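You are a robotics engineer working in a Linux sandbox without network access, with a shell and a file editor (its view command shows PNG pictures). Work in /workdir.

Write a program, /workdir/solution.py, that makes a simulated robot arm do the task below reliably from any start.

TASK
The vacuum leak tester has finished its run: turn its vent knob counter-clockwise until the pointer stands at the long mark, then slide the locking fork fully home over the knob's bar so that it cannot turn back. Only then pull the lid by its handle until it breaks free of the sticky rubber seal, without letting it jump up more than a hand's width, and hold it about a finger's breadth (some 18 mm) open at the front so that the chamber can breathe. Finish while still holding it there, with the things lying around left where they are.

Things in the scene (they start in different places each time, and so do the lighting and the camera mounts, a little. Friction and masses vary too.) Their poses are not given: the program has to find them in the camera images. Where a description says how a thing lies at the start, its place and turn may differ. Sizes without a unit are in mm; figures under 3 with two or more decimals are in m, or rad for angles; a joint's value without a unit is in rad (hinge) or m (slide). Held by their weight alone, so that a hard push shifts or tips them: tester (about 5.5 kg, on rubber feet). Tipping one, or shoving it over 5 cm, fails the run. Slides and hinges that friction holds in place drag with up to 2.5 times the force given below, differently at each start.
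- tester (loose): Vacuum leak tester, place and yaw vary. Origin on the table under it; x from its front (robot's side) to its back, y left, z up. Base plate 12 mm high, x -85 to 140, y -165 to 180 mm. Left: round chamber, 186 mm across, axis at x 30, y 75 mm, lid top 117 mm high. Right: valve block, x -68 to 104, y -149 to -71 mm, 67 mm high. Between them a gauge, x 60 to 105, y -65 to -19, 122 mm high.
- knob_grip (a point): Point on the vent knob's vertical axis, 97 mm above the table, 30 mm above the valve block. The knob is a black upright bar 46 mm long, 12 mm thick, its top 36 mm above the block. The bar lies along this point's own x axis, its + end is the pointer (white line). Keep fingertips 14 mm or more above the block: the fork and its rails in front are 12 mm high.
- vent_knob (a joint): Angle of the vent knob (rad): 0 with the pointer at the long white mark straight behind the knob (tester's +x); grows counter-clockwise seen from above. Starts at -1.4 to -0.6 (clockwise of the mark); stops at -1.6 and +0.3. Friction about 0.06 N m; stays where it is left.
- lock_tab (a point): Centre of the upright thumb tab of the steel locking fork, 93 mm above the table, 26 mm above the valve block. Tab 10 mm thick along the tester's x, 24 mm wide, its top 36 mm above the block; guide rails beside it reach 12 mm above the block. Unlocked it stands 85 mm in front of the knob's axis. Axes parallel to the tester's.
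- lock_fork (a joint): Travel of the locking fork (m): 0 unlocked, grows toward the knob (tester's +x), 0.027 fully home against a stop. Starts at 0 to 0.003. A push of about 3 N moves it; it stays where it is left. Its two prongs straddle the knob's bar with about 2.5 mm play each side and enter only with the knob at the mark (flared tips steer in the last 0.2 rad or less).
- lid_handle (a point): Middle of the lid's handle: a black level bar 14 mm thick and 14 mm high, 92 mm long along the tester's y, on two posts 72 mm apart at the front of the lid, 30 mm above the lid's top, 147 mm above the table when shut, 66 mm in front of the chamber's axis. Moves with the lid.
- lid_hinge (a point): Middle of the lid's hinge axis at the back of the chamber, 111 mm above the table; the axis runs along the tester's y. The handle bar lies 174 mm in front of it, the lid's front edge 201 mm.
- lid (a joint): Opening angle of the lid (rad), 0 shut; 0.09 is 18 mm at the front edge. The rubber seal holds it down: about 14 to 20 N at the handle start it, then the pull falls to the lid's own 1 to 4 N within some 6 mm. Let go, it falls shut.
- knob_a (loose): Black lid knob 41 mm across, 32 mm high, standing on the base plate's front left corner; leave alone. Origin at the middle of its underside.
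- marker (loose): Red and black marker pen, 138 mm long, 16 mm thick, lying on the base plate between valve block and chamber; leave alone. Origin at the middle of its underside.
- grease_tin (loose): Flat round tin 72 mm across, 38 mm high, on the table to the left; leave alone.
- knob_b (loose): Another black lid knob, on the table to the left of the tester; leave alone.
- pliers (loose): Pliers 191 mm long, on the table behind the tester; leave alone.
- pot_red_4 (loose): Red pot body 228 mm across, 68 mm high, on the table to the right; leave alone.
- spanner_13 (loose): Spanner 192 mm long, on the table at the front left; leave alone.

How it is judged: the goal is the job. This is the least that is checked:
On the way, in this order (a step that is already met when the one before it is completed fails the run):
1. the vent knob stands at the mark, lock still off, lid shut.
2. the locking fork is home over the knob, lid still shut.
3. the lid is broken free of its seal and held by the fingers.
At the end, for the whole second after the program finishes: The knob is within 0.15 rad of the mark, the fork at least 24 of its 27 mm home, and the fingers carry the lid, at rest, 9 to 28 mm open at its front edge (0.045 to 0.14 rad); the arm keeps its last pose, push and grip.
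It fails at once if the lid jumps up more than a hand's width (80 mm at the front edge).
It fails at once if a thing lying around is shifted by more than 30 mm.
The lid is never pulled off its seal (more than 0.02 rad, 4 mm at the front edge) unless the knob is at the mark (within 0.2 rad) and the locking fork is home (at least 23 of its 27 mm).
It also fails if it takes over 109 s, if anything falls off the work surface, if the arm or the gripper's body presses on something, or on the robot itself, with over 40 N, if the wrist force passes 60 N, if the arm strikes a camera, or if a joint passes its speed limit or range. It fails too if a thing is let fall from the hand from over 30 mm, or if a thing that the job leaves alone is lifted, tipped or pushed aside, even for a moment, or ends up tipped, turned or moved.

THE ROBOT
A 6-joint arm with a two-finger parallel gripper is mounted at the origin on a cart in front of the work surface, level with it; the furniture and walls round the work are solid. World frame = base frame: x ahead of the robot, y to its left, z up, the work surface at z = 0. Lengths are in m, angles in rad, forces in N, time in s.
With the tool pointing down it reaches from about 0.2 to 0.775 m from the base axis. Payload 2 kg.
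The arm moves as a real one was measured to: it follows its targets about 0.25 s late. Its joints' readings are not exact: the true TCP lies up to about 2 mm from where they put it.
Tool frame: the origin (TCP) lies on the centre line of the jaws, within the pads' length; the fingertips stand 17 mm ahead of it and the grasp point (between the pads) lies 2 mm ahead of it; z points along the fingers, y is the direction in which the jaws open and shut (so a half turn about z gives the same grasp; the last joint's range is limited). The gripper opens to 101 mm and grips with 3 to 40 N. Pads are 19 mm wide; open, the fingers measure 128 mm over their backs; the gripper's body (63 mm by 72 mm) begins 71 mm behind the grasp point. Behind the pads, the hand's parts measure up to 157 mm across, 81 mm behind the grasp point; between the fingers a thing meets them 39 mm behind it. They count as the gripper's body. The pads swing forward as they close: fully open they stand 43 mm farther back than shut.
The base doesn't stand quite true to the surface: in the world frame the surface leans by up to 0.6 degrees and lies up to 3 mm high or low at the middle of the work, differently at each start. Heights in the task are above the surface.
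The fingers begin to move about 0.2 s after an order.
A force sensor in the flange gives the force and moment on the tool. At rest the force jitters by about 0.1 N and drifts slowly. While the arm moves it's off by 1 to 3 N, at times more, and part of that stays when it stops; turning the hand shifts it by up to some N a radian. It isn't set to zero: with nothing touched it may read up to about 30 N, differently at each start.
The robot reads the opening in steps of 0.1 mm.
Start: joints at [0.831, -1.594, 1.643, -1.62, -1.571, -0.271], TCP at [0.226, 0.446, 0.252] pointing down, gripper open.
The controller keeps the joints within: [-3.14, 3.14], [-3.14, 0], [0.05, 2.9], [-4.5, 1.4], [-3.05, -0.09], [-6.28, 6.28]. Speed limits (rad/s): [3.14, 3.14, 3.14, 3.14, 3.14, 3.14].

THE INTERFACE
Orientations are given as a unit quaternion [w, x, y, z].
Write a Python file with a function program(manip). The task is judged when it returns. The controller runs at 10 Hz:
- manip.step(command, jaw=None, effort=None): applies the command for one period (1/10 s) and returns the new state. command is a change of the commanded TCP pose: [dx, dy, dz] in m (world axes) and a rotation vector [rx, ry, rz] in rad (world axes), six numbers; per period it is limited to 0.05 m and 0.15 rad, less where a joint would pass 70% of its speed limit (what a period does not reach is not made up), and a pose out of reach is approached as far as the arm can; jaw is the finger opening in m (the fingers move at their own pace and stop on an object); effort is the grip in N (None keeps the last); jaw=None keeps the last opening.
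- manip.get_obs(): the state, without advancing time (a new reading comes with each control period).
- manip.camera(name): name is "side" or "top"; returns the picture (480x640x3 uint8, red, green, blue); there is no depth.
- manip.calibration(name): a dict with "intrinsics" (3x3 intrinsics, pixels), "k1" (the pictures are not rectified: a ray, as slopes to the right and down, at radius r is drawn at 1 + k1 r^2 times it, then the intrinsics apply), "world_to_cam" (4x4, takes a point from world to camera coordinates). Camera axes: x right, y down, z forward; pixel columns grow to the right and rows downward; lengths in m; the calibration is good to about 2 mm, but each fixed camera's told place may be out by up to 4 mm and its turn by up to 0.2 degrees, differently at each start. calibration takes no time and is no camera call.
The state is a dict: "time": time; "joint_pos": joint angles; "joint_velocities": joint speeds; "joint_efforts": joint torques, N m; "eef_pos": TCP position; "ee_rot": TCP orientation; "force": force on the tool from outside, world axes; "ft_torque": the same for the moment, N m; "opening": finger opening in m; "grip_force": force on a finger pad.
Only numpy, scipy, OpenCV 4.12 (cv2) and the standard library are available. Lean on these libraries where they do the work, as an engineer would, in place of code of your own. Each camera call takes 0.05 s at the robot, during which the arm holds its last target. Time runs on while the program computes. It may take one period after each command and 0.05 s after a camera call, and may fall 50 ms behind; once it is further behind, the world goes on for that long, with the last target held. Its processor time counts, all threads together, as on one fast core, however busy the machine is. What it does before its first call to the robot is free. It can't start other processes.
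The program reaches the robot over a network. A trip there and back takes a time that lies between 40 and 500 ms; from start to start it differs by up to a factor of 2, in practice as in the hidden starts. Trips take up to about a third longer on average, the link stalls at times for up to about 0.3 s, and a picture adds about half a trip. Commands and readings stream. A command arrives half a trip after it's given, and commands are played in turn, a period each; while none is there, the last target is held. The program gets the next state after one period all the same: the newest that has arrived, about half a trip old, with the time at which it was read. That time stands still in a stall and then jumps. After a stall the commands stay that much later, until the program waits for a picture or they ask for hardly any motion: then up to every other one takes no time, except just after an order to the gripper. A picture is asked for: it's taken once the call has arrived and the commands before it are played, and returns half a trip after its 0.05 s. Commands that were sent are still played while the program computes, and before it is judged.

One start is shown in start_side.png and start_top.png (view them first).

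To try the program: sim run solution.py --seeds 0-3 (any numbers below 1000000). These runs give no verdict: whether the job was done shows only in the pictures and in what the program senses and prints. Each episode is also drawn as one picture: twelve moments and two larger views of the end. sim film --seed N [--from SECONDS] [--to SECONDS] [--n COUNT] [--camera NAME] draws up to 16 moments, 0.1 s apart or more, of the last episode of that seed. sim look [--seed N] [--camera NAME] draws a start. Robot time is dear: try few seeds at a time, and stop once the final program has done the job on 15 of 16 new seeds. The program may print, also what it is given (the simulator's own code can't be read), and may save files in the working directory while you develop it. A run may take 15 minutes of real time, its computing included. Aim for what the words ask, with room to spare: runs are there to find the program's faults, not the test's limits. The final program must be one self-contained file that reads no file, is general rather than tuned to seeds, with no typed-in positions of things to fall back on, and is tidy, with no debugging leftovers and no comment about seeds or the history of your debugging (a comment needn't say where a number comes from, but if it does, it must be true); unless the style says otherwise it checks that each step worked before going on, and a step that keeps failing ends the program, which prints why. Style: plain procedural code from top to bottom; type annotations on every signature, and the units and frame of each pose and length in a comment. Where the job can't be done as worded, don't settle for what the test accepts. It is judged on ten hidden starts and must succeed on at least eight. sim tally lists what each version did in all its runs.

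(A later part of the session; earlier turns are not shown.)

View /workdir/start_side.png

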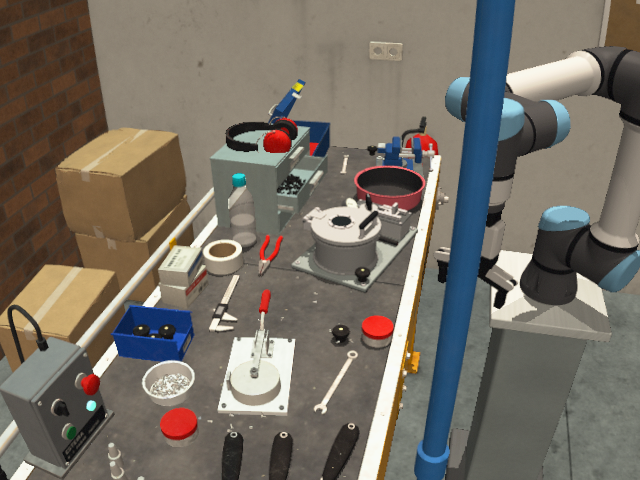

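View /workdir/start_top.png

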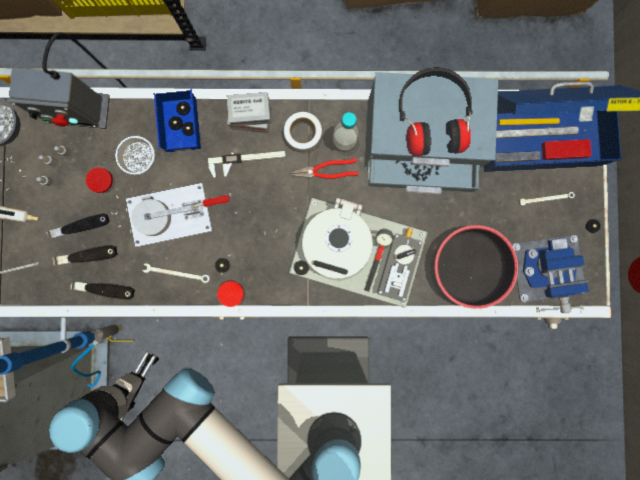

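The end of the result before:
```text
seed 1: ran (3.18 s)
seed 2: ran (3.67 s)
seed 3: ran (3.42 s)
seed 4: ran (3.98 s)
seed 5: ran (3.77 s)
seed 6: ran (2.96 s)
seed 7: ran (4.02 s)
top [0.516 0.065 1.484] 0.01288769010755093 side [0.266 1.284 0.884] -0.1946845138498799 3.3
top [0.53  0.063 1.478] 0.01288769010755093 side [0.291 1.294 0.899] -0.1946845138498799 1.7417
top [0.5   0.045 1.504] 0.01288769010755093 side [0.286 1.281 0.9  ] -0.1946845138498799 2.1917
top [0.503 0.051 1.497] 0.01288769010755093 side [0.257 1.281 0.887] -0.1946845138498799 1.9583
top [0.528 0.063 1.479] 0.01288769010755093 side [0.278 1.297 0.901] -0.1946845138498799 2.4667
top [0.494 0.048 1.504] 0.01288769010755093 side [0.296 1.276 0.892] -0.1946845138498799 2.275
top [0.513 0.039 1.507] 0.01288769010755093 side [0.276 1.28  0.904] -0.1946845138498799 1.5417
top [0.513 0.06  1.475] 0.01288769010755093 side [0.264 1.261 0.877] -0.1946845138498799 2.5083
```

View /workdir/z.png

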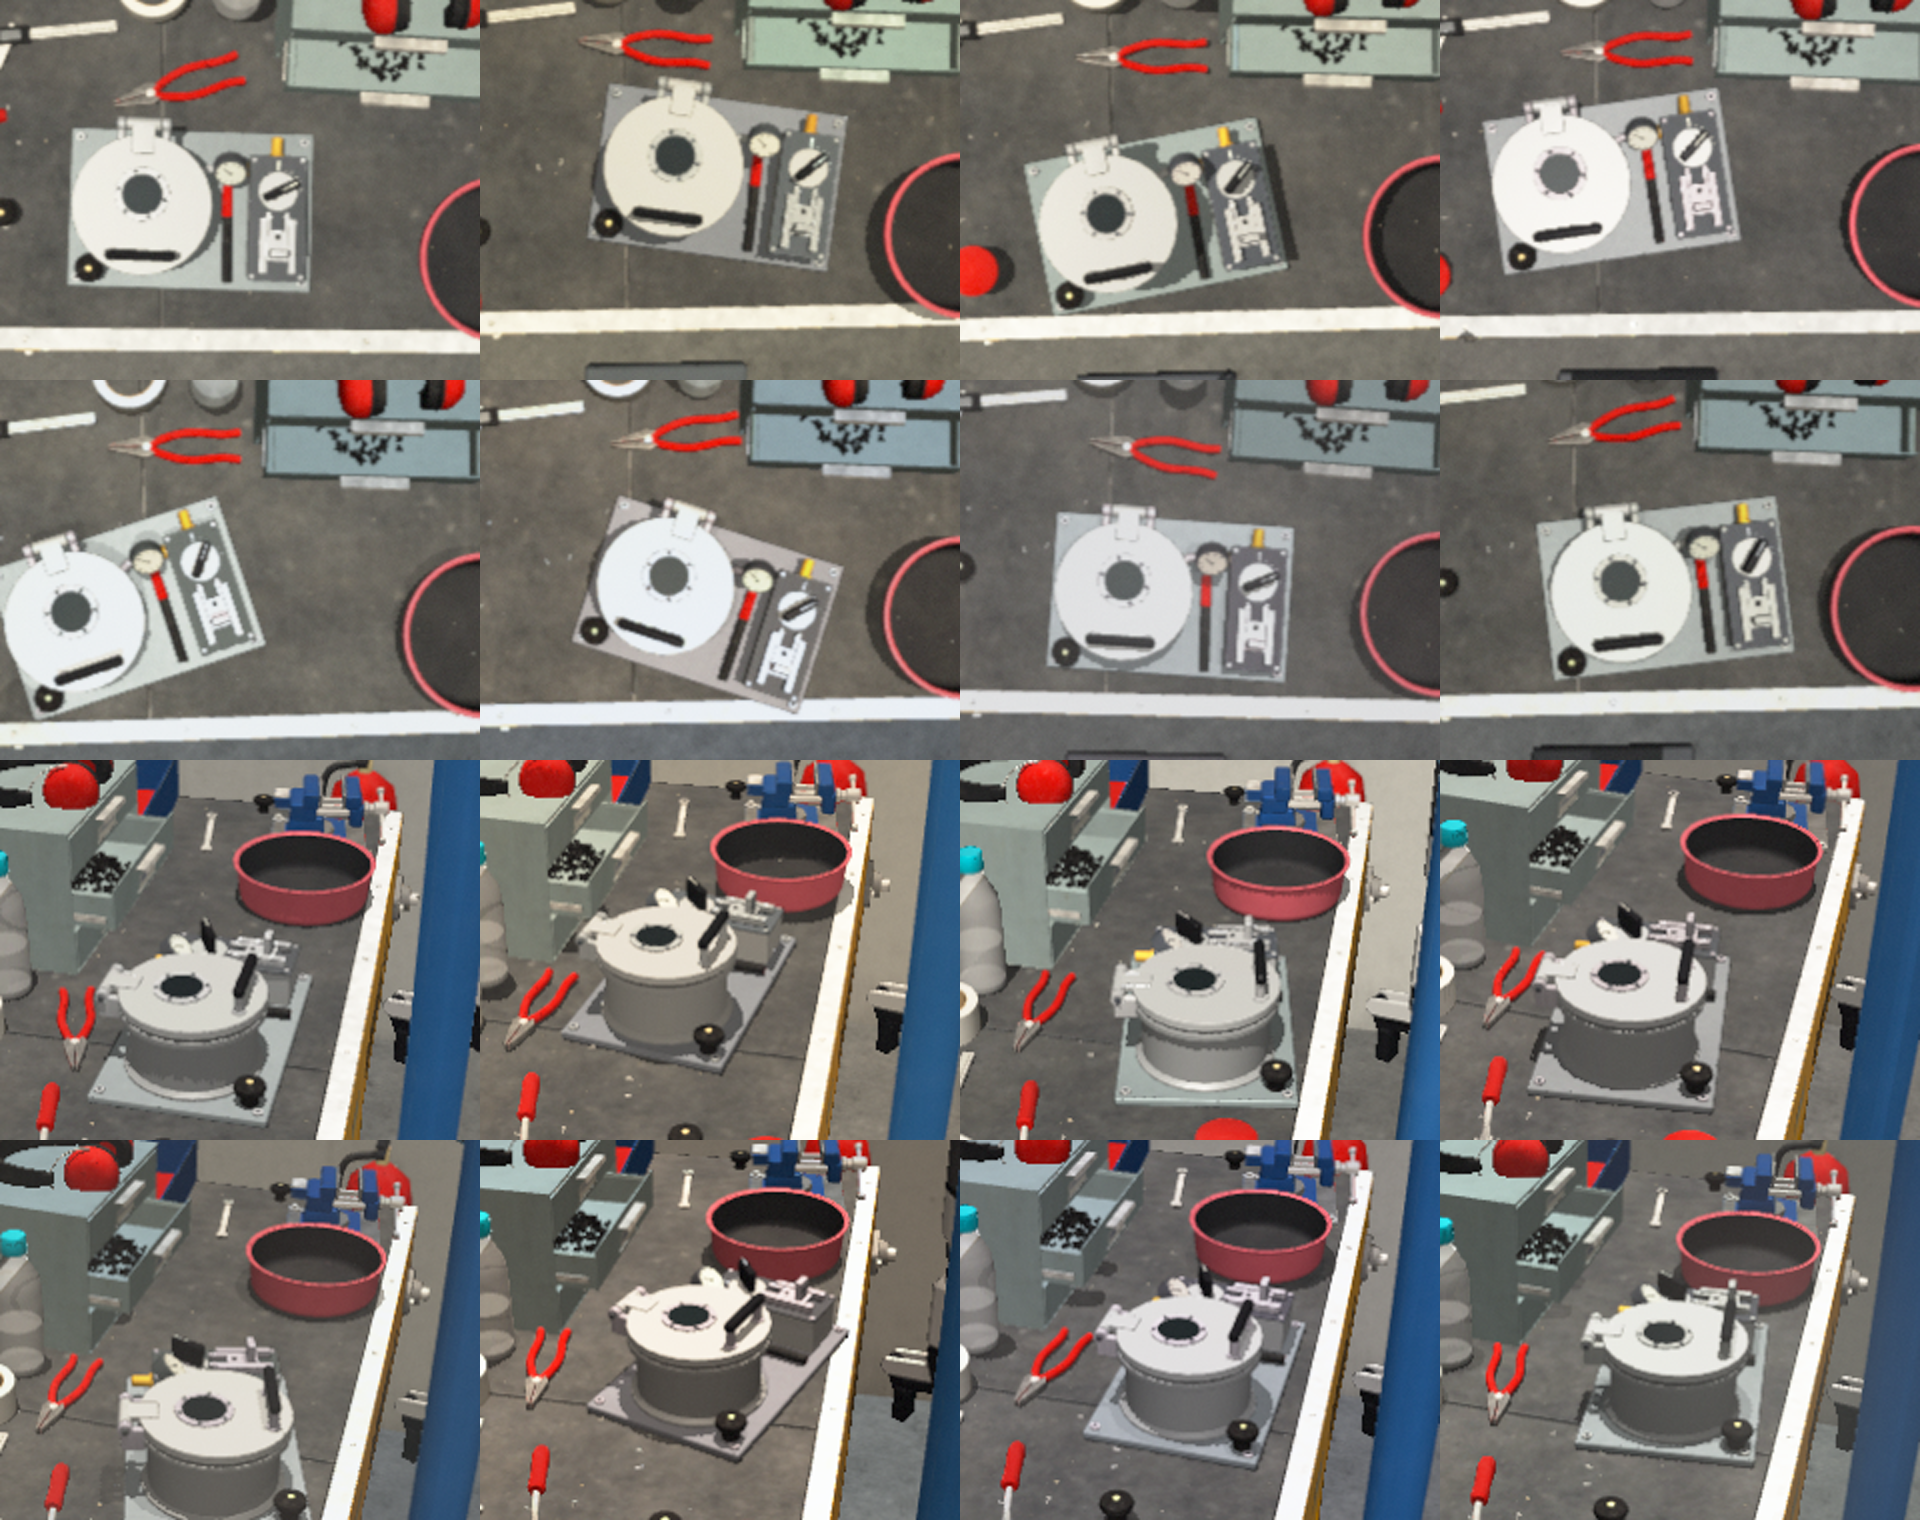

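```bash
cd /workdir; cat > v0.py <<'E'
import numpy as np, cv2, pickle
from scipy.optimize import least_squares
from scipy.ndimage import map_coordinates
def project(p,cal):
    T=np.asarray(cal['world_to_cam']);K=np.asarray(cal['intrinsics'])
    c=p@T[:3,:3].T+T[:3,3]; s=c[...,:2]/c[...,2:]
    s=s*(1+cal['k1']*(s**2).sum(-1,keepdims=True))
    return s@K[:2,:2].T+K[:2,2]
def tw(pose,p):
    c,s=np.cos(pose[2]),np.sin(pose[2])
    return p@np.array([[c,s,0],[-s,c,0],[0,0,1]])+[pose[0],pose[1],0]
def sample(img,cal,p):
    uv=project(p,cal).astype(np.float32)
    return cv2.remap(img,uv[...,0],uv[...,1],cv2.INTER_CUBIC)
def grid(xs,ys,z):
    X,Y=np.meshgrid(xs,ys,indexing='ij');return np.stack([X,Y,0*X+z],-1)
def coarse(g,cal):
    st=.003; xs=np.arange(.25,.9,st);ys=np.arange(-.45,.45,st)
    plan=sample(g,cal,grid(xs,ys,.117))
    a=np.arange(-33,34)*st; G=grid(a,a,0);best=(-1,)
    for yaw in np.arange(-.8,.81,.05):
        L=tw((0,0,-yaw),G);r=np.hypot(L[...,0],L[...,1])
        t=(r<.093)&(np.hypot(L[...,0]-.012,L[...,1])>.026)&~((abs(L[...,0]+.066)<.007)&(abs(L[...,1])<.046))
        m=cv2.matchTemplate(plan,t.astype(np.float32),cv2.TM_CCOEFF_NORMED)
        _,v,_,(j,i)=cv2.minMaxLoc(m)
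        if v>best[0]: best=(v,xs[i+33],ys[j+33],yaw)
    v,x,y,yaw=best
    o=tw((x,y,yaw),np.array([-.03,-.075,0]));return np.array([o[0],o[1],yaw]),v
def circle(x,y,z,r,n):
    a=np.linspace(0,2*np.pi,n,endpoint=False);N=np.c_[np.cos(a),np.sin(a),0*a];return N*r+[x,y,z],N
def line(a,b,nrm,n): return np.linspace(a,b,n),np.tile(nrm,(n,1))
def model():
    P=[circle(.03,.075,.117,.093,60),
     line((-.085,-.15,.012),(-.085,.12,.012),(-1,0,0),25),line((.14,-.15,.012),(.14,.0,.012),(1,0,0),20),
     line((-.07,-.165,.012),(.13,-.165,.012),(0,-1,0),15),
     line((-.043,.04,.15),(-.043,.11,.15),(1,0,0),12),line((-.029,.04,.15),(-.029,.11,.15),(-1,0,0),12)]
    return np.vstack([p for p,n in P]),np.vstack([n for p,n in P])
def refine(g,cal,pose):
    P,N=model()
    for reach in (.012,.006,.004):
        s=np.arange(-reach,reach+1e-6,.00025)
        pr=sample(g,cal,tw(pose,P[:,None]+s[:,None]*N[:,None]))
        from scipy.ndimage import gaussian_filter1d
        d=-gaussian_filter1d(pr,5,axis=1,order=1,mode='nearest')
        E=tw(pose,P+s[d.argmax(1)][:,None]*N);Nw=tw((0,0,pose[2]),N)
        r=least_squares(lambda q:((tw(q,P)-E)*Nw).sum(1),pose,loss='cauchy',f_scale=.001);pose=r.x
    return pose,r.fun
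if __name__=='__main__':
    A={.012:[],.072:[],.103:[],.117:[]}
    for i in range(8):
        d=pickle.load(open(f'data/s{i}.pkl','rb'));cal=d['top_cal'];im=np.mean(d['top'],0).astype(np.float32);g=im.mean(2)
        p,v=coarse(g,cal);q,res=refine(g,cal,p);print(p.round(4),round(v,2),q.round(4),[np.round(np.median(x)*1e3,1) for x in np.split(res,[60,85,105,120,132])])
        for z in A:A[z].append(sample(im,cal,tw(q,grid(np.arange(.16,-.1,-.0005),np.arange(.2,-.18,-.0005),z))))
    o=[]
    for z in A:
        m=np.clip(np.mean(A[z],0),0,255).astype(np.uint8)[...,::-1].copy()
        for x in range(-100,161,20): cv2.putText(m,str(x),(0,(160-x)*2+4),0,.35,(0,255,255));m[min((160-x)*2,519),::6]=(0,0,255)
        for y in range(-160,200,20): cv2.putText(m,str(y),((200-y)*2-10,10),0,.35,(0,255,255));m[::6,(200-y)*2]=(0,0,255)
        o.append(m)
    cv2.imwrite('z.png',cv2.vconcat([cv2.hconcat(o[:2]),cv2.hconcat(o[2:])]))
    pickle.dump(A,open('A.pkl','wb'))
E
python v0.py
```

View /workdir/z.png

```text
[0.52  0.027 0.   ] 0.76 [ 0.5178  0.0274 -0.026 ] [np.float64(0.5), np.float64(0.7), np.float64(0.6), np.float64(0.3), np.float64(-0.3), np.float64(-0.5)]
[ 0.5301 -0.0577 -0.15  ] 0.82 [ 0.5288 -0.055  -0.1649] [np.float64(0.8), np.float64(1.4), np.float64(0.9), np.float64(0.4), np.float64(1.5), np.float64(-0.1)]
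[0.4895 0.0054 0.15  ] 0.79 [0.491  0.0038 0.1759] [np.float64(0.5), np.float64(1.4), np.float64(0.4), np.float64(0.8), np.float64(1.0), np.float64(-0.4)]
[0.5405 0.0384 0.15  ] 0.77 [0.5382 0.0401 0.1328] [np.float64(0.8), np.float64(1.7), np.float64(0.6), np.float64(0.1), np.float64(0.2), np.float64(-0.2)]
[0.5045 0.0905 0.3   ] 0.74 [0.5039 0.0911 0.281 ] [np.float64(0.7), np.float64(0.7), np.float64(0.9), np.float64(0.3), np.float64(-0.3), np.float64(-0.2)]
[ 0.4811 -0.0332 -0.35  ] 0.81 [ 0.4837 -0.0322 -0.3452] [np.float64(0.8), np.float64(0.8), np.float64(0.6), np.float64(1.8), np.float64(-0.0), np.float64(-0.4)]
[ 0.493 -0.024  0.   ] 0.73 [ 0.4883 -0.0237 -0.0471] [np.float64(0.8), np.float64(0.7), np.float64(0.7), np.float64(-0.2), np.float64(0.0), np.float64(-0.0)]
[ 0.4946 -0.0626  0.1   ] 0.75 [ 0.4954 -0.0621  0.0967] [np.float64(0.8), np.float64(1.5), np.float64(0.6), np.float64(0.8), np.float64(1.1), np.float64(0.7)]
```

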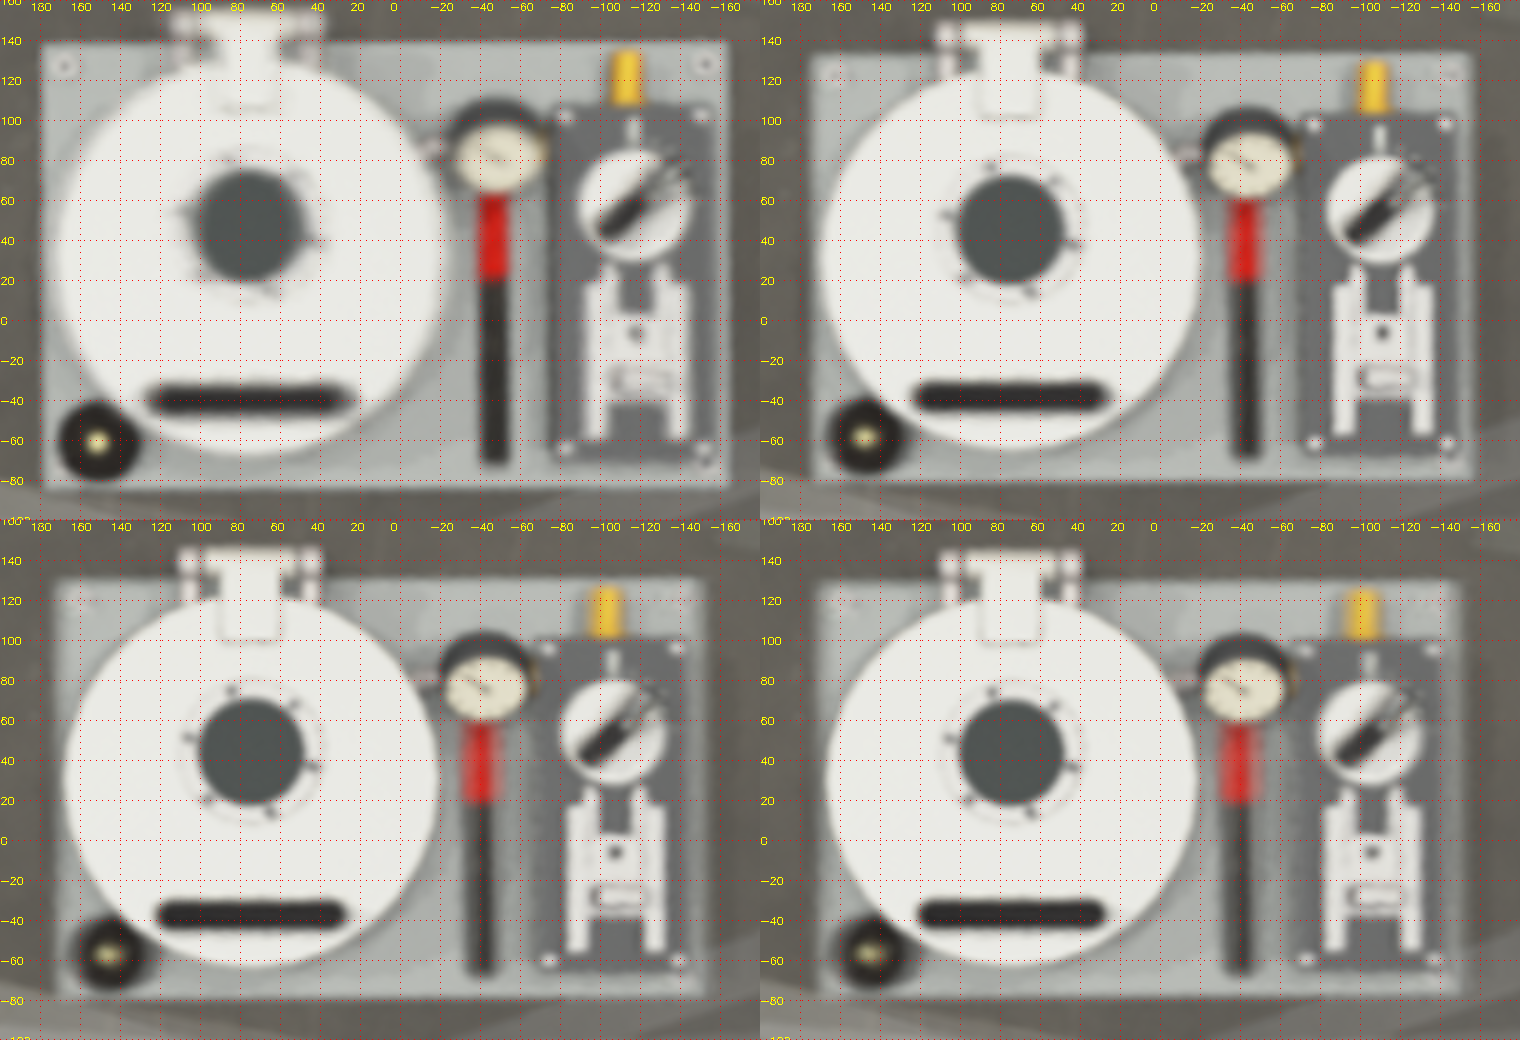

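```bash
cd /workdir; python - <<'E'
import pickle,numpy as np,cv2
from v0 import *
o=[]
for i in range(8):
    d=pickle.load(open(f'data/s{i}.pkl','rb'));cal=d['top_cal'];im=np.mean(d['top'],0).astype(np.float32);g=im.mean(2)
    p,v=coarse(g,cal);q,res=refine(g,cal,p)
    o.append(np.clip(sample(im,cal,tw(q,grid(np.arange(.11,-.075,-.00025),np.arange(-.06,-.16,-.00025),.085))),0,255).astype(np.uint8)[...,::-1])
cv2.imwrite('z.png',cv2.vconcat([cv2.hconcat(o[:4]),cv2.hconcat(o[4:])]))
E
cat > exp1.py <<'E'
import sys; 
E
sed '/^if __name__/,$d' v0.py > exp1.py; cat >> exp1.py <<'E'
from scipy.spatial.transform import Rotation as R
def knob(g,cal,q):
    A=np.arange(-1.7,.5,.01);G=grid(np.arange(-.022,.0221,.002),np.array([-.005,-.004,.004,.005]),.1)
    s=[sample(g,cal,tw(q,tw((.055,-.11,a),G))).mean() for a in A];return A[np.argmin(s)]
def program(manip):
    cal=manip.calibration('top');g=manip.camera('top').astype(np.float32).mean(2)
    q,_=refine(g,cal,coarse(g,cal)[0]);a=knob(g,cal,q);print(q,a)
    o=manip.get_obs();S={'p':o['eef_pos'].copy(),'r':R.from_quat(o['ee_rot'],scalar_first=True)};L=[];I=[]
    def step(p,r,tag,**k):
        o=manip.step(np.r_[p-S['p'],(r*S['r'].inv()).as_rotvec()],**k);S['p']=p;S['r']=r;L.append((tag,p,r.as_quat(),o));return o
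    def move(p,psi,n,w,tag,**k):
        r=R.from_euler('xz',[np.pi,psi]);p0,r0=S['p'],S['r'];rv=(r*r0.inv()).as_rotvec()
        for i in range(1,n+1):
            s=(1-np.cos(np.pi*i/n))/2;step(p0+(p-p0)*s,R.from_rotvec(rv*s)*r0,tag,**k)
        for i in range(w):step(p,r,tag)
    psi=q[2]+a
    K=tw(q,np.array([.055,-.11,0]));n=np.array([-np.sin(psi),np.cos(psi),0])
    move(K+[0,0,.22],psi,40,0,'go',jaw=.036,effort=20)
    move(K+[0,0,.106],psi,20,15,'down');I.append(manip.camera('side'))
    move(K+[0,0,.106],psi,1,25,'pinch',jaw=0.,effort=4);I.append(manip.camera('side'))
    move(K+[0,0,.106],psi,1,15,'open',jaw=.036)
    move(K+[0,0,.106]+n*.003,psi,5,10,'shift')
    move(K+[0,0,.106]+n*.003,psi,1,25,'pinch2',jaw=0.,effort=4)
    move(K+[0,0,.106],psi,10,15,'back')
    move(K+[0,0,.106]-n*.003,psi,10,15,'back2')
    move(K+[0,0,.106]-n*.003,psi,1,15,'open',jaw=.03)
    move(K+[0,0,.19],psi,12,0,'up')
    move(tw(q,np.array([-.09,-.1,.19])),q[2],15,8,'look');I.append(manip.camera('top'))
    pickle.dump((L,I,n),open('data/e1.pkl','wb'))
E
sim run exp1.py --seeds 0; python - <<'E'
import pickle,numpy as np,cv2
np.set_printoptions(precision=2,suppress=True,linewidth=200)
L,I,n=pickle.load(open('/workdir/data/e1.pkl','rb'))
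f0=L[73][3]['force']
for i,(t,p,r,o) in enumerate(L):
    if 50<i<215 : print(i,t,round(o['time'],2),(o['eef_pos']-p)*1e3,o['force']-f0,round((o['force']-f0)@n,2),round(o['opening']*1e3,1),round(o['grip_force'],1))
cv2.imwrite('/workdir/z2.png',cv2.hconcat([cv2.resize(x[120:360,220:460,::-1],None,fx=2.6,fy=2.6) for x in I]))
E
```

View /workdir/z.png

View /workdir/z2.png

```text
seed 0: ran (29.61 s)
  peaks (forces smoothed over 0.04 s; joint_speed as a share of its limit): {'wrist_N': 8.87, 'joint_speed': 0.39}
  printed:
    [ 0.51774785  0.02736793 -0.02597253] -1.1399999999999995
seed 0 drawn, picture: /workdir/pics/film_9_0.png
1 run
51 down 5.6 [ 0.12 -0.04 51.21] [-0.48  0.12  0.5 ] -0.39 36.0 0.0
52 down 5.71 [ 0.14 -0.05 51.49] [ 0.46 -0.64  0.55] 0.17 36.0 0.0
53 down 5.81 [ 0.16 -0.06 51.09] [0.01 0.46 0.17] 0.19 36.0 0.0
54 down 5.91 [ 0.18 -0.07 49.42] [-0.   -0.35  0.45] -0.14 36.0 0.0
55 down 6.01 [ 0.18 -0.07 46.54] [-0.06  0.57  0.22] 0.17 36.0 0.0
56 down 6.11 [ 0.18 -0.08 42.52] [-0.13  0.18  0.34] -0.05 36.0 0.0
57 down 6.21 [ 0.17 -0.07 37.45] [-0.23 -0.54  0.21] -0.43 36.0 0.0
58 down 6.31 [ 0.15 -0.06 31.45] [-0.66 -0.08  0.15] -0.64 36.0 0.0
59 down 6.41 [ 0.12 -0.05 24.69] [-0.2  -0.16  0.16] -0.25 36.0 0.0
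60 down 6.51 [ 0.09 -0.04 18.02] [-0.95 -0.31  0.09] -0.99 36.0 0.0
61 down 6.61 [ 0.06 -0.03 12.31] [-0.24  0.04 -0.09] -0.2 36.0 0.0
62 down 6.71 [ 0.02 -0.01  7.7 ] [0.23 0.32 0.08] 0.34 36.0 0.0
63 down 6.81 [ 0.01 -0.01  4.32] [-0.33 -0.25 -0.17] -0.4 36.0 0.0
64 down 6.91 [-0.02  0.    2.16] [-0.49  0.4   0.41] -0.29 36.0 0.0
65 down 7.01 [-0.02  0.    1.01] [-0.33 -0.12  0.24] -0.35 36.0 0.0
66 down 7.11 [-0.01 -0.    0.46] [-0.55  0.27  0.15] -0.4 36.0 0.0
67 down 7.21 [-0.01 -0.    0.21] [-0.43  0.18  0.27] -0.32 36.0 0.0
68 down 7.31 [-0.  -0.   0.1] [-0.03  0.14  0.08] 0.03 36.0 0.0
69 down 7.41 [ 0.   -0.    0.05] [-0.35 -0.    0.24] -0.33 36.0 0.0
70 down 7.51 [-0.   -0.    0.02] [-0.23  0.25  0.03] -0.11 36.0 0.0
71 down 7.61 [-0.   -0.    0.01] [-0.06  0.14  0.19] 0.0 36.0 0.0
72 down 7.71 [ 0. -0.  0.] [-0.16  0.07  0.2 ] -0.12 36.0 0.0
73 down 7.81 [ 0. -0.  0.] [0. 0. 0.] 0.0 36.0 0.0
74 down 7.91 [ 0. -0.  0.] [-0.1   0.03  0.07] -0.08 36.0 0.0
75 pinch 8.59 [ 0. -0.  0.] [-0.03  0.15  0.16] 0.03 36.0 0.0
76 pinch 8.69 [-0. -0. -0.] [-0.09  0.18  0.23] -0.02 36.0 0.0
77 pinch 8.79 [ 0. -0.  0.] [0.02 0.1  0.14] 0.05 36.0 0.0
78 pinch 8.89 [-0. -0. -0.] [-0.11  0.13  0.28] -0.05 36.0 0.0
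79 pinch 9.0 [ 0. -0.  0.] [-0.06  0.11  0.09] -0.01 36.0 0.0
80 pinch 9.09 [ 0. -0.  0.] [-0.16  0.2   0.1 ] -0.07 31.0 0.0
81 pinch 9.19 [-0. -0. -0.] [-0.17 -0.03  0.17] -0.17 18.3 0.0
82 pinch 9.29 [-0.39 -0.22  0.08] [-6.06 -0.98  5.31] -5.96 14.2 3.0
83 pinch 9.39 [-0.43 -0.23  0.09] [-6.32 -0.71  5.35] -6.09 14.2 3.0
84 pinch 9.49 [-0.43 -0.23  0.1 ] [-6.22 -0.98  5.22] -6.1 14.1 3.0
85 pinch 9.59 [-0.43 -0.23  0.1 ] [-6.16 -0.91  5.27] -6.02 14.1 3.0
86 pinch 9.68 [-0.43 -0.24  0.1 ] [-6.12 -0.92  5.26] -5.99 14.1 3.0
87 pinch 9.79 [-0.43 -0.23  0.1 ] [-6.26 -0.81  5.26] -6.07 14.1 3.0
88 pinch 9.89 [-0.43 -0.23  0.1 ] [-6.33 -1.11  5.3 ] -6.26 14.1 3.0
89 pinch 9.99 [-0.43 -0.23  0.1 ] [-6.21 -0.9   5.39] -6.06 14.1 3.0
90 pinch 10.08 [-0.43 -0.24  0.1 ] [-6.15 -0.8   5.28] -5.97 14.1 3.0
91 pinch 10.19 [-0.43 -0.23  0.1 ] [-6.   -0.79  5.49] -5.83 14.1 3.0
92 pinch 10.29 [-0.43 -0.23  0.1 ] [-6.19 -1.13  5.33] -6.14 14.1 3.0
93 pinch 10.39 [-0.43 -0.24  0.1 ] [-6.16 -0.91  5.03] -6.01 14.1 3.0
94 pinch 10.49 [-0.43 -0.23  0.1 ] [-6.33 -1.12  5.24] -6.26 14.1 3.0
95 pinch 10.59 [-0.43 -0.24  0.1 ] [-6.03 -0.87  5.47] -5.89 14.1 3.0
96 pinch 10.69 [-0.43 -0.24  0.1 ] [-6.27 -0.87  5.46] -6.11 14.1 3.0
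97 pinch 10.79 [-0.43 -0.23  0.1 ] [-6.26 -1.    5.29] -6.15 14.1 3.0
98 pinch 10.89 [-0.43 -0.23  0.1 ] [-6.24 -1.02  5.65] -6.14 14.1 3.0
99 pinch 10.99 [-0.43 -0.23  0.1 ] [-6.35 -0.77  5.28] -6.14 14.1 3.0
100 pinch 11.09 [-0.43 -0.23  0.1 ] [-6.19 -0.76  5.45] -5.99 14.1 3.0
101 open 11.78 [-0.43 -0.23  0.1 ] [-5.95 -0.93  5.36] -5.84 14.1 3.0
102 open 11.88 [-0.43 -0.24  0.1 ] [-6.34 -0.95  5.36] -6.2 14.1 3.0
103 open 11.97 [-0.43 -0.24  0.1 ] [-6.16 -1.18  5.29] -6.13 14.1 3.0
104 open 12.07 [-0.43 -0.24  0.1 ] [-6.23 -0.79  5.37] -6.04 14.1 3.0
105 open 12.18 [-0.43 -0.23  0.1 ] [-6.23 -0.85  5.39] -6.06 14.1 3.0
106 open 12.28 [-0.1  -0.08  0.09] [-0.28  0.24  0.26] -0.17 19.1 0.0
107 open 12.38 [-0.   -0.01  0.02] [-0.54  0.48  0.19] -0.3 30.8 0.0
108 open 12.48 [ 0. -0.  0.] [-0.38  0.3   0.38] -0.23 36.0 0.0
109 open 12.57 [ 0. -0.  0.] [-0.41  0.26  0.48] -0.27 36.0 0.0
110 open 12.68 [ 0. -0.  0.] [-0.36  0.36  0.19] -0.19 36.0 0.0
111 open 12.78 [ 0. -0.  0.] [-0.47  0.31  0.4 ] -0.31 36.0 0.0
112 open 12.88 [-0. -0. -0.] [-0.36  0.36  0.37] -0.19 36.0 0.0
113 open 12.98 [ 0. -0.  0.] [-0.5   0.39  0.4 ] -0.3 36.0 0.0
114 open 13.08 [ 0. -0.  0.] [-0.41  0.34  0.42] -0.24 36.0 0.0
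115 open 13.18 [ 0. -0.  0.] [-0.43  0.4   0.24] -0.24 36.0 0.0
116 open 13.28 [ 0. -0.  0.] [-0.46  0.16  0.37] -0.36 36.0 0.0
117 shift 13.38 [-0.27 -0.11 -0.  ] [-0.33  0.36  0.16] -0.16 36.0 0.0
118 shift 13.48 [-0.95 -0.41  0.  ] [-0.49  0.43  0.24] -0.28 36.0 0.0
119 shift 13.57 [-1.8  -0.78  0.  ] [-0.35  0.17  0.16] -0.25 36.0 0.0
120 shift 13.68 [-2.49 -1.07  0.  ] [-0.31  0.47  0.32] -0.1 36.0 0.0
121 shift 13.78 [-2.74 -1.16 -0.  ] [-0.43  0.5   0.36] -0.2 36.0 0.0
122 shift 13.88 [-2.59 -1.08  0.  ] [-0.43  0.35  0.16] -0.26 36.0 0.0
123 shift 13.98 [-2.22 -0.94  0.  ] [-0.75  0.34  0.59] -0.56 36.0 0.0
124 shift 14.08 [-1.64 -0.71  0.  ] [-0.67  0.33  0.36] -0.48 36.0 0.0
125 shift 14.18 [-1.01 -0.44  0.  ] [-0.48  0.13  0.28] -0.39 36.0 0.0
126 shift 14.28 [-0.54 -0.23 -0.  ] [-0.72  0.11  0.06] -0.62 36.0 0.0
127 shift 14.38 [-0.26 -0.11 -0.01] [-0.66 -0.14 -0.09] -0.66 36.0 0.0
128 shift 14.48 [-0.12 -0.05 -0.  ] [-0.62 -0.12  0.06] -0.61 36.0 0.0
129 shift 14.58 [-0.06 -0.02  0.  ] [-0.53  0.01 -0.16] -0.48 36.0 0.0
130 shift 14.68 [-0.03 -0.01 -0.  ] [-0.7  -0.07 -0.11] -0.67 36.0 0.0
131 shift 14.78 [-0.01 -0.   -0.  ] [-0.71 -0.14 -0.  ] -0.71 36.0 0.0
132 pinch2 14.88 [-0.01 -0.   -0.  ] [-0.73 -0.21 -0.12] -0.76 36.0 0.0
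133 pinch2 14.98 [-0.01 -0.   -0.  ] [-0.69 -0.14 -0.08] -0.69 36.0 0.0
134 pinch2 15.08 [0. 0. 0.] [-0.75  0.02 -0.01] -0.68 36.0 0.0
135 pinch2 15.18 [0. 0. 0.] [-0.72 -0.08 -0.02] -0.69 36.0 0.0
136 pinch2 15.28 [0. 0. 0.] [-0.5  -0.14 -0.04] -0.51 36.0 0.0
137 pinch2 15.38 [0. 0. 0.] [-0.73 -0.27 -0.25] -0.78 33.1 0.0
138 pinch2 15.48 [-0.05 -0.03 -0.01] [-8.31 -1.87  7.92] -8.37 20.8 3.8
139 pinch2 15.57 [-0.38 -0.22  0.11] [-6.4  -1.42  5.41] -6.44 20.3 2.9
140 pinch2 15.68 [-0.4  -0.23  0.12] [-5.99 -1.22  5.11] -5.99 20.2 2.9
141 pinch2 15.78 [-0.4  -0.23  0.12] [-6.09 -1.24  5.06] -6.09 20.2 2.9
142 pinch2 15.88 [-0.4  -0.23  0.12] [-6.14 -1.34  4.98] -6.17 20.2 2.9
143 pinch2 15.98 [-0.4  -0.23  0.12] [-6.17 -1.09  5.01] -6.1 20.2 2.9
144 pinch2 16.08 [-0.4  -0.23  0.12] [-6.27 -1.46  4.99] -6.34 20.2 2.9
145 pinch2 16.18 [-0.4  -0.23  0.12] [-6.37 -1.31  5.03] -6.37 20.2 2.9
146 pinch2 16.28 [-0.4  -0.23  0.12] [-6.46 -1.13  4.87] -6.38 20.2 2.9
147 pinch2 16.38 [-0.41 -0.23  0.12] [-6.32 -1.23  5.18] -6.29 20.2 2.9
148 pinch2 16.48 [-0.4  -0.23  0.12] [-6.18 -1.4   5.02] -6.23 20.2 2.9
149 pinch2 16.58 [-0.41 -0.23  0.12] [-6.23 -1.18  5.19] -6.19 20.2 2.9
150 pinch2 16.68 [-0.4  -0.23  0.12] [-6.35 -1.13  4.89] -6.28 20.2 2.9
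151 pinch2 16.77 [-0.41 -0.23  0.12] [-6.24 -1.23  5.13] -6.22 20.2 2.9
152 pinch2 16.88 [-0.4  -0.23  0.12] [-6.13 -1.27  5.11] -6.13 20.2 2.9
153 pinch2 16.98 [-0.4  -0.23  0.12] [-6.03 -1.13  5.29] -5.99 20.2 2.9
154 pinch2 17.08 [-0.4  -0.23  0.12] [-6.16 -1.23  5.14] -6.14 20.2 2.9
155 pinch2 17.18 [-0.4  -0.23  0.12] [-6.29 -1.32  5.08] -6.3 20.2 2.9
156 pinch2 17.28 [-0.4  -0.23  0.12] [-6.2  -1.06  5.12] -6.12 20.2 2.9
157 pinch2 17.38 [-0.4  -0.23  0.12] [-6.07 -1.29  5.14] -6.09 20.2 2.9
158 back 17.48 [-0.34 -0.2   0.12] [-6.31 -0.96  5.03] -6.18 20.2 2.9
159 back 17.58 [-0.14 -0.11  0.12] [-6.36 -1.25  5.13] -6.34 20.2 2.9
160 back 17.68 [0.17 0.02 0.12] [-6.45 -1.18  5.02] -6.39 20.2 2.9
161 back 17.78 [0.55 0.18 0.12] [-6.24 -1.33  5.02] -6.26 20.2 2.9
162 back 17.88 [0.97 0.35 0.12] [-6.37 -1.26  5.01] -6.35 20.2 2.9
163 back 17.98 [1.36 0.5  0.12] [-6.23 -1.28  5.02] -6.23 20.2 2.9
164 back 18.08 [1.65 0.59 0.14] [-5.86 -1.41  5.1 ] -5.94 20.0 2.9
165 back 18.18 [1.78 0.65 0.17] [-5.82 -1.38  5.39] -5.9 19.7 2.8
166 back 18.28 [1.72 0.63 0.21] [-5.56 -1.18  5.8 ] -5.58 19.1 2.8
167 back 18.38 [1.47 0.51 0.24] [-5.47 -1.16  6.03] -5.48 18.3 2.8
168 back 18.48 [1.11 0.34 0.24] [-5.41 -1.43  6.48] -5.54 17.6 2.8
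169 back 18.58 [0.7  0.14 0.25] [-5.43 -1.46  6.72] -5.57 16.6 2.8
170 back 18.68 [ 0.36 -0.02  0.26] [-5.82 -1.07  6.67] -5.77 15.9 2.8
171 back 18.78 [ 0.08 -0.15  0.27] [-5.58 -1.05  6.44] -5.54 15.3 2.8
172 back 18.88 [-0.09 -0.23  0.27] [-5.38 -1.42  6.56] -5.51 14.9 2.9
173 back 18.98 [-0.18 -0.27  0.29] [-5.35 -1.48  6.41] -5.5 14.8 2.8
174 back 19.08 [-0.24 -0.3   0.28] [-5.41 -1.5   6.37] -5.56 14.6 2.8
175 back 19.18 [-0.26 -0.31  0.28] [-5.43 -1.65  6.54] -5.64 14.6 2.8
176 back 19.28 [-0.27 -0.31  0.28] [-5.5  -1.48  6.44] -5.64 14.6 2.8
177 back 19.38 [-0.27 -0.32  0.28] [-5.42 -1.25  6.53] -5.48 14.6 2.8
178 back 19.48 [-0.27 -0.32  0.28] [-5.36 -1.49  6.13] -5.52 14.6 2.8
179 back 19.57 [-0.27 -0.32  0.29] [-5.22 -1.38  6.34] -5.34 14.6 2.8
180 back 19.68 [-0.27 -0.32  0.29] [-5.33 -1.42  6.4 ] -5.46 14.6 2.8
181 back 19.77 [-0.28 -0.32  0.28] [-5.46 -1.46  6.4 ] -5.6 14.6 2.8
182 back 19.88 [-0.27 -0.32  0.29] [-5.32 -1.32  6.53] -5.41 14.6 2.8
183 back2 19.98 [-0.21 -0.29  0.28] [-5.48 -1.53  6.34] -5.64 14.6 2.8
184 back2 20.08 [-0.01 -0.2   0.29] [-5.5  -1.41  6.42] -5.61 14.6 2.8
185 back2 20.18 [ 0.29 -0.07  0.28] [-5.25 -1.4   6.34] -5.38 14.6 2.8
186 back2 20.28 [0.67 0.09 0.28] [-5.49 -1.55  6.49] -5.66 14.6 2.9
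187 back2 20.38 [1.1  0.27 0.28] [-5.25 -1.38  6.46] -5.37 14.6 2.8
188 back2 20.48 [1.49 0.44 0.29] [-5.17 -1.39  6.43] -5.3 14.5 2.8
189 back2 20.58 [1.76 0.55 0.28] [-5.13 -1.25  6.5 ] -5.21 14.1 2.8
190 back2 20.68 [1.87 0.59 0.28] [-4.94 -1.53  6.55] -5.14 13.7 2.8
191 back2 20.77 [1.8  0.56 0.28] [-5.21 -1.38  6.51] -5.33 13.2 2.8
192 back2 20.88 [1.53 0.43 0.3 ] [-4.23 -1.23  5.9 ] -4.38 12.5 3.1
193 back2 20.98 [1.36 0.37 0.32] [-1.69 -0.65  4.49] -1.81 12.5 3.1
194 back2 21.08 [1.2  0.31 0.34] [ 0.89 -0.06  2.89] 0.8 12.5 3.2
195 back2 21.18 [1.05 0.26 0.36] [2.99 0.88 1.91] 3.1 12.5 3.3
196 back2 21.28 [0.94 0.22 0.37] [4.72 1.4  1.16] 4.89 12.5 3.4
197 back2 21.38 [0.87 0.2  0.39] [5.74 1.49 0.52] 5.86 12.5 3.5
198 back2 21.48 [0.83 0.18 0.4 ] [6.35 1.65 0.36] 6.49 12.5 3.5
199 back2 21.58 [0.81 0.18 0.4 ] [6.57 1.69 0.01] 6.7 12.5 3.6
200 back2 21.68 [0.8  0.18 0.4 ] [ 6.83  1.78 -0.1 ] 6.98 12.5 3.6
201 back2 21.78 [0.8  0.18 0.41] [6.96 1.68 0.14] 7.06 12.5 3.6
202 back2 21.88 [0.8  0.17 0.41] [6.79 1.76 0.34] 6.93 12.5 3.6
203 back2 21.98 [0.79 0.17 0.4 ] [6.82 1.83 0.12] 6.99 12.5 3.6
204 back2 22.08 [0.79 0.17 0.4 ] [6.81 1.8  0.17] 6.97 12.5 3.6
205 back2 22.18 [0.79 0.17 0.4 ] [6.8  1.89 0.01] 7.0 12.5 3.6
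206 back2 22.27 [0.79 0.17 0.4 ] [ 6.77  1.73 -0.  ] 6.91 12.5 3.6
207 back2 22.38 [0.79 0.17 0.4 ] [6.9  1.66 0.03] 7.0 12.5 3.6
208 open 22.48 [0.79 0.17 0.4 ] [6.9  1.62 0.15] 6.99 12.5 3.6
209 open 22.58 [0.79 0.17 0.4 ] [6.94 1.87 0.03] 7.11 12.5 3.6
210 open 22.68 [0.79 0.17 0.4 ] [ 7.04  1.85 -0.03] 7.2 12.5 3.6
211 open 22.78 [0.79 0.17 0.4 ] [ 6.97  1.76 -0.05] 7.1 12.5 3.6
212 open 22.88 [0.79 0.17 0.4 ] [ 6.86  1.8  -0.03] 7.02 12.5 3.6
213 open 22.98 [0.45 0.1  0.26] [-0.27 -0.01 -0.14] -0.25 15.4 0.0
214 open 23.08 [ 0.    0.02 -0.  ] [ 0.06 -0.12  0.16] 0.01 28.0 0.0
```

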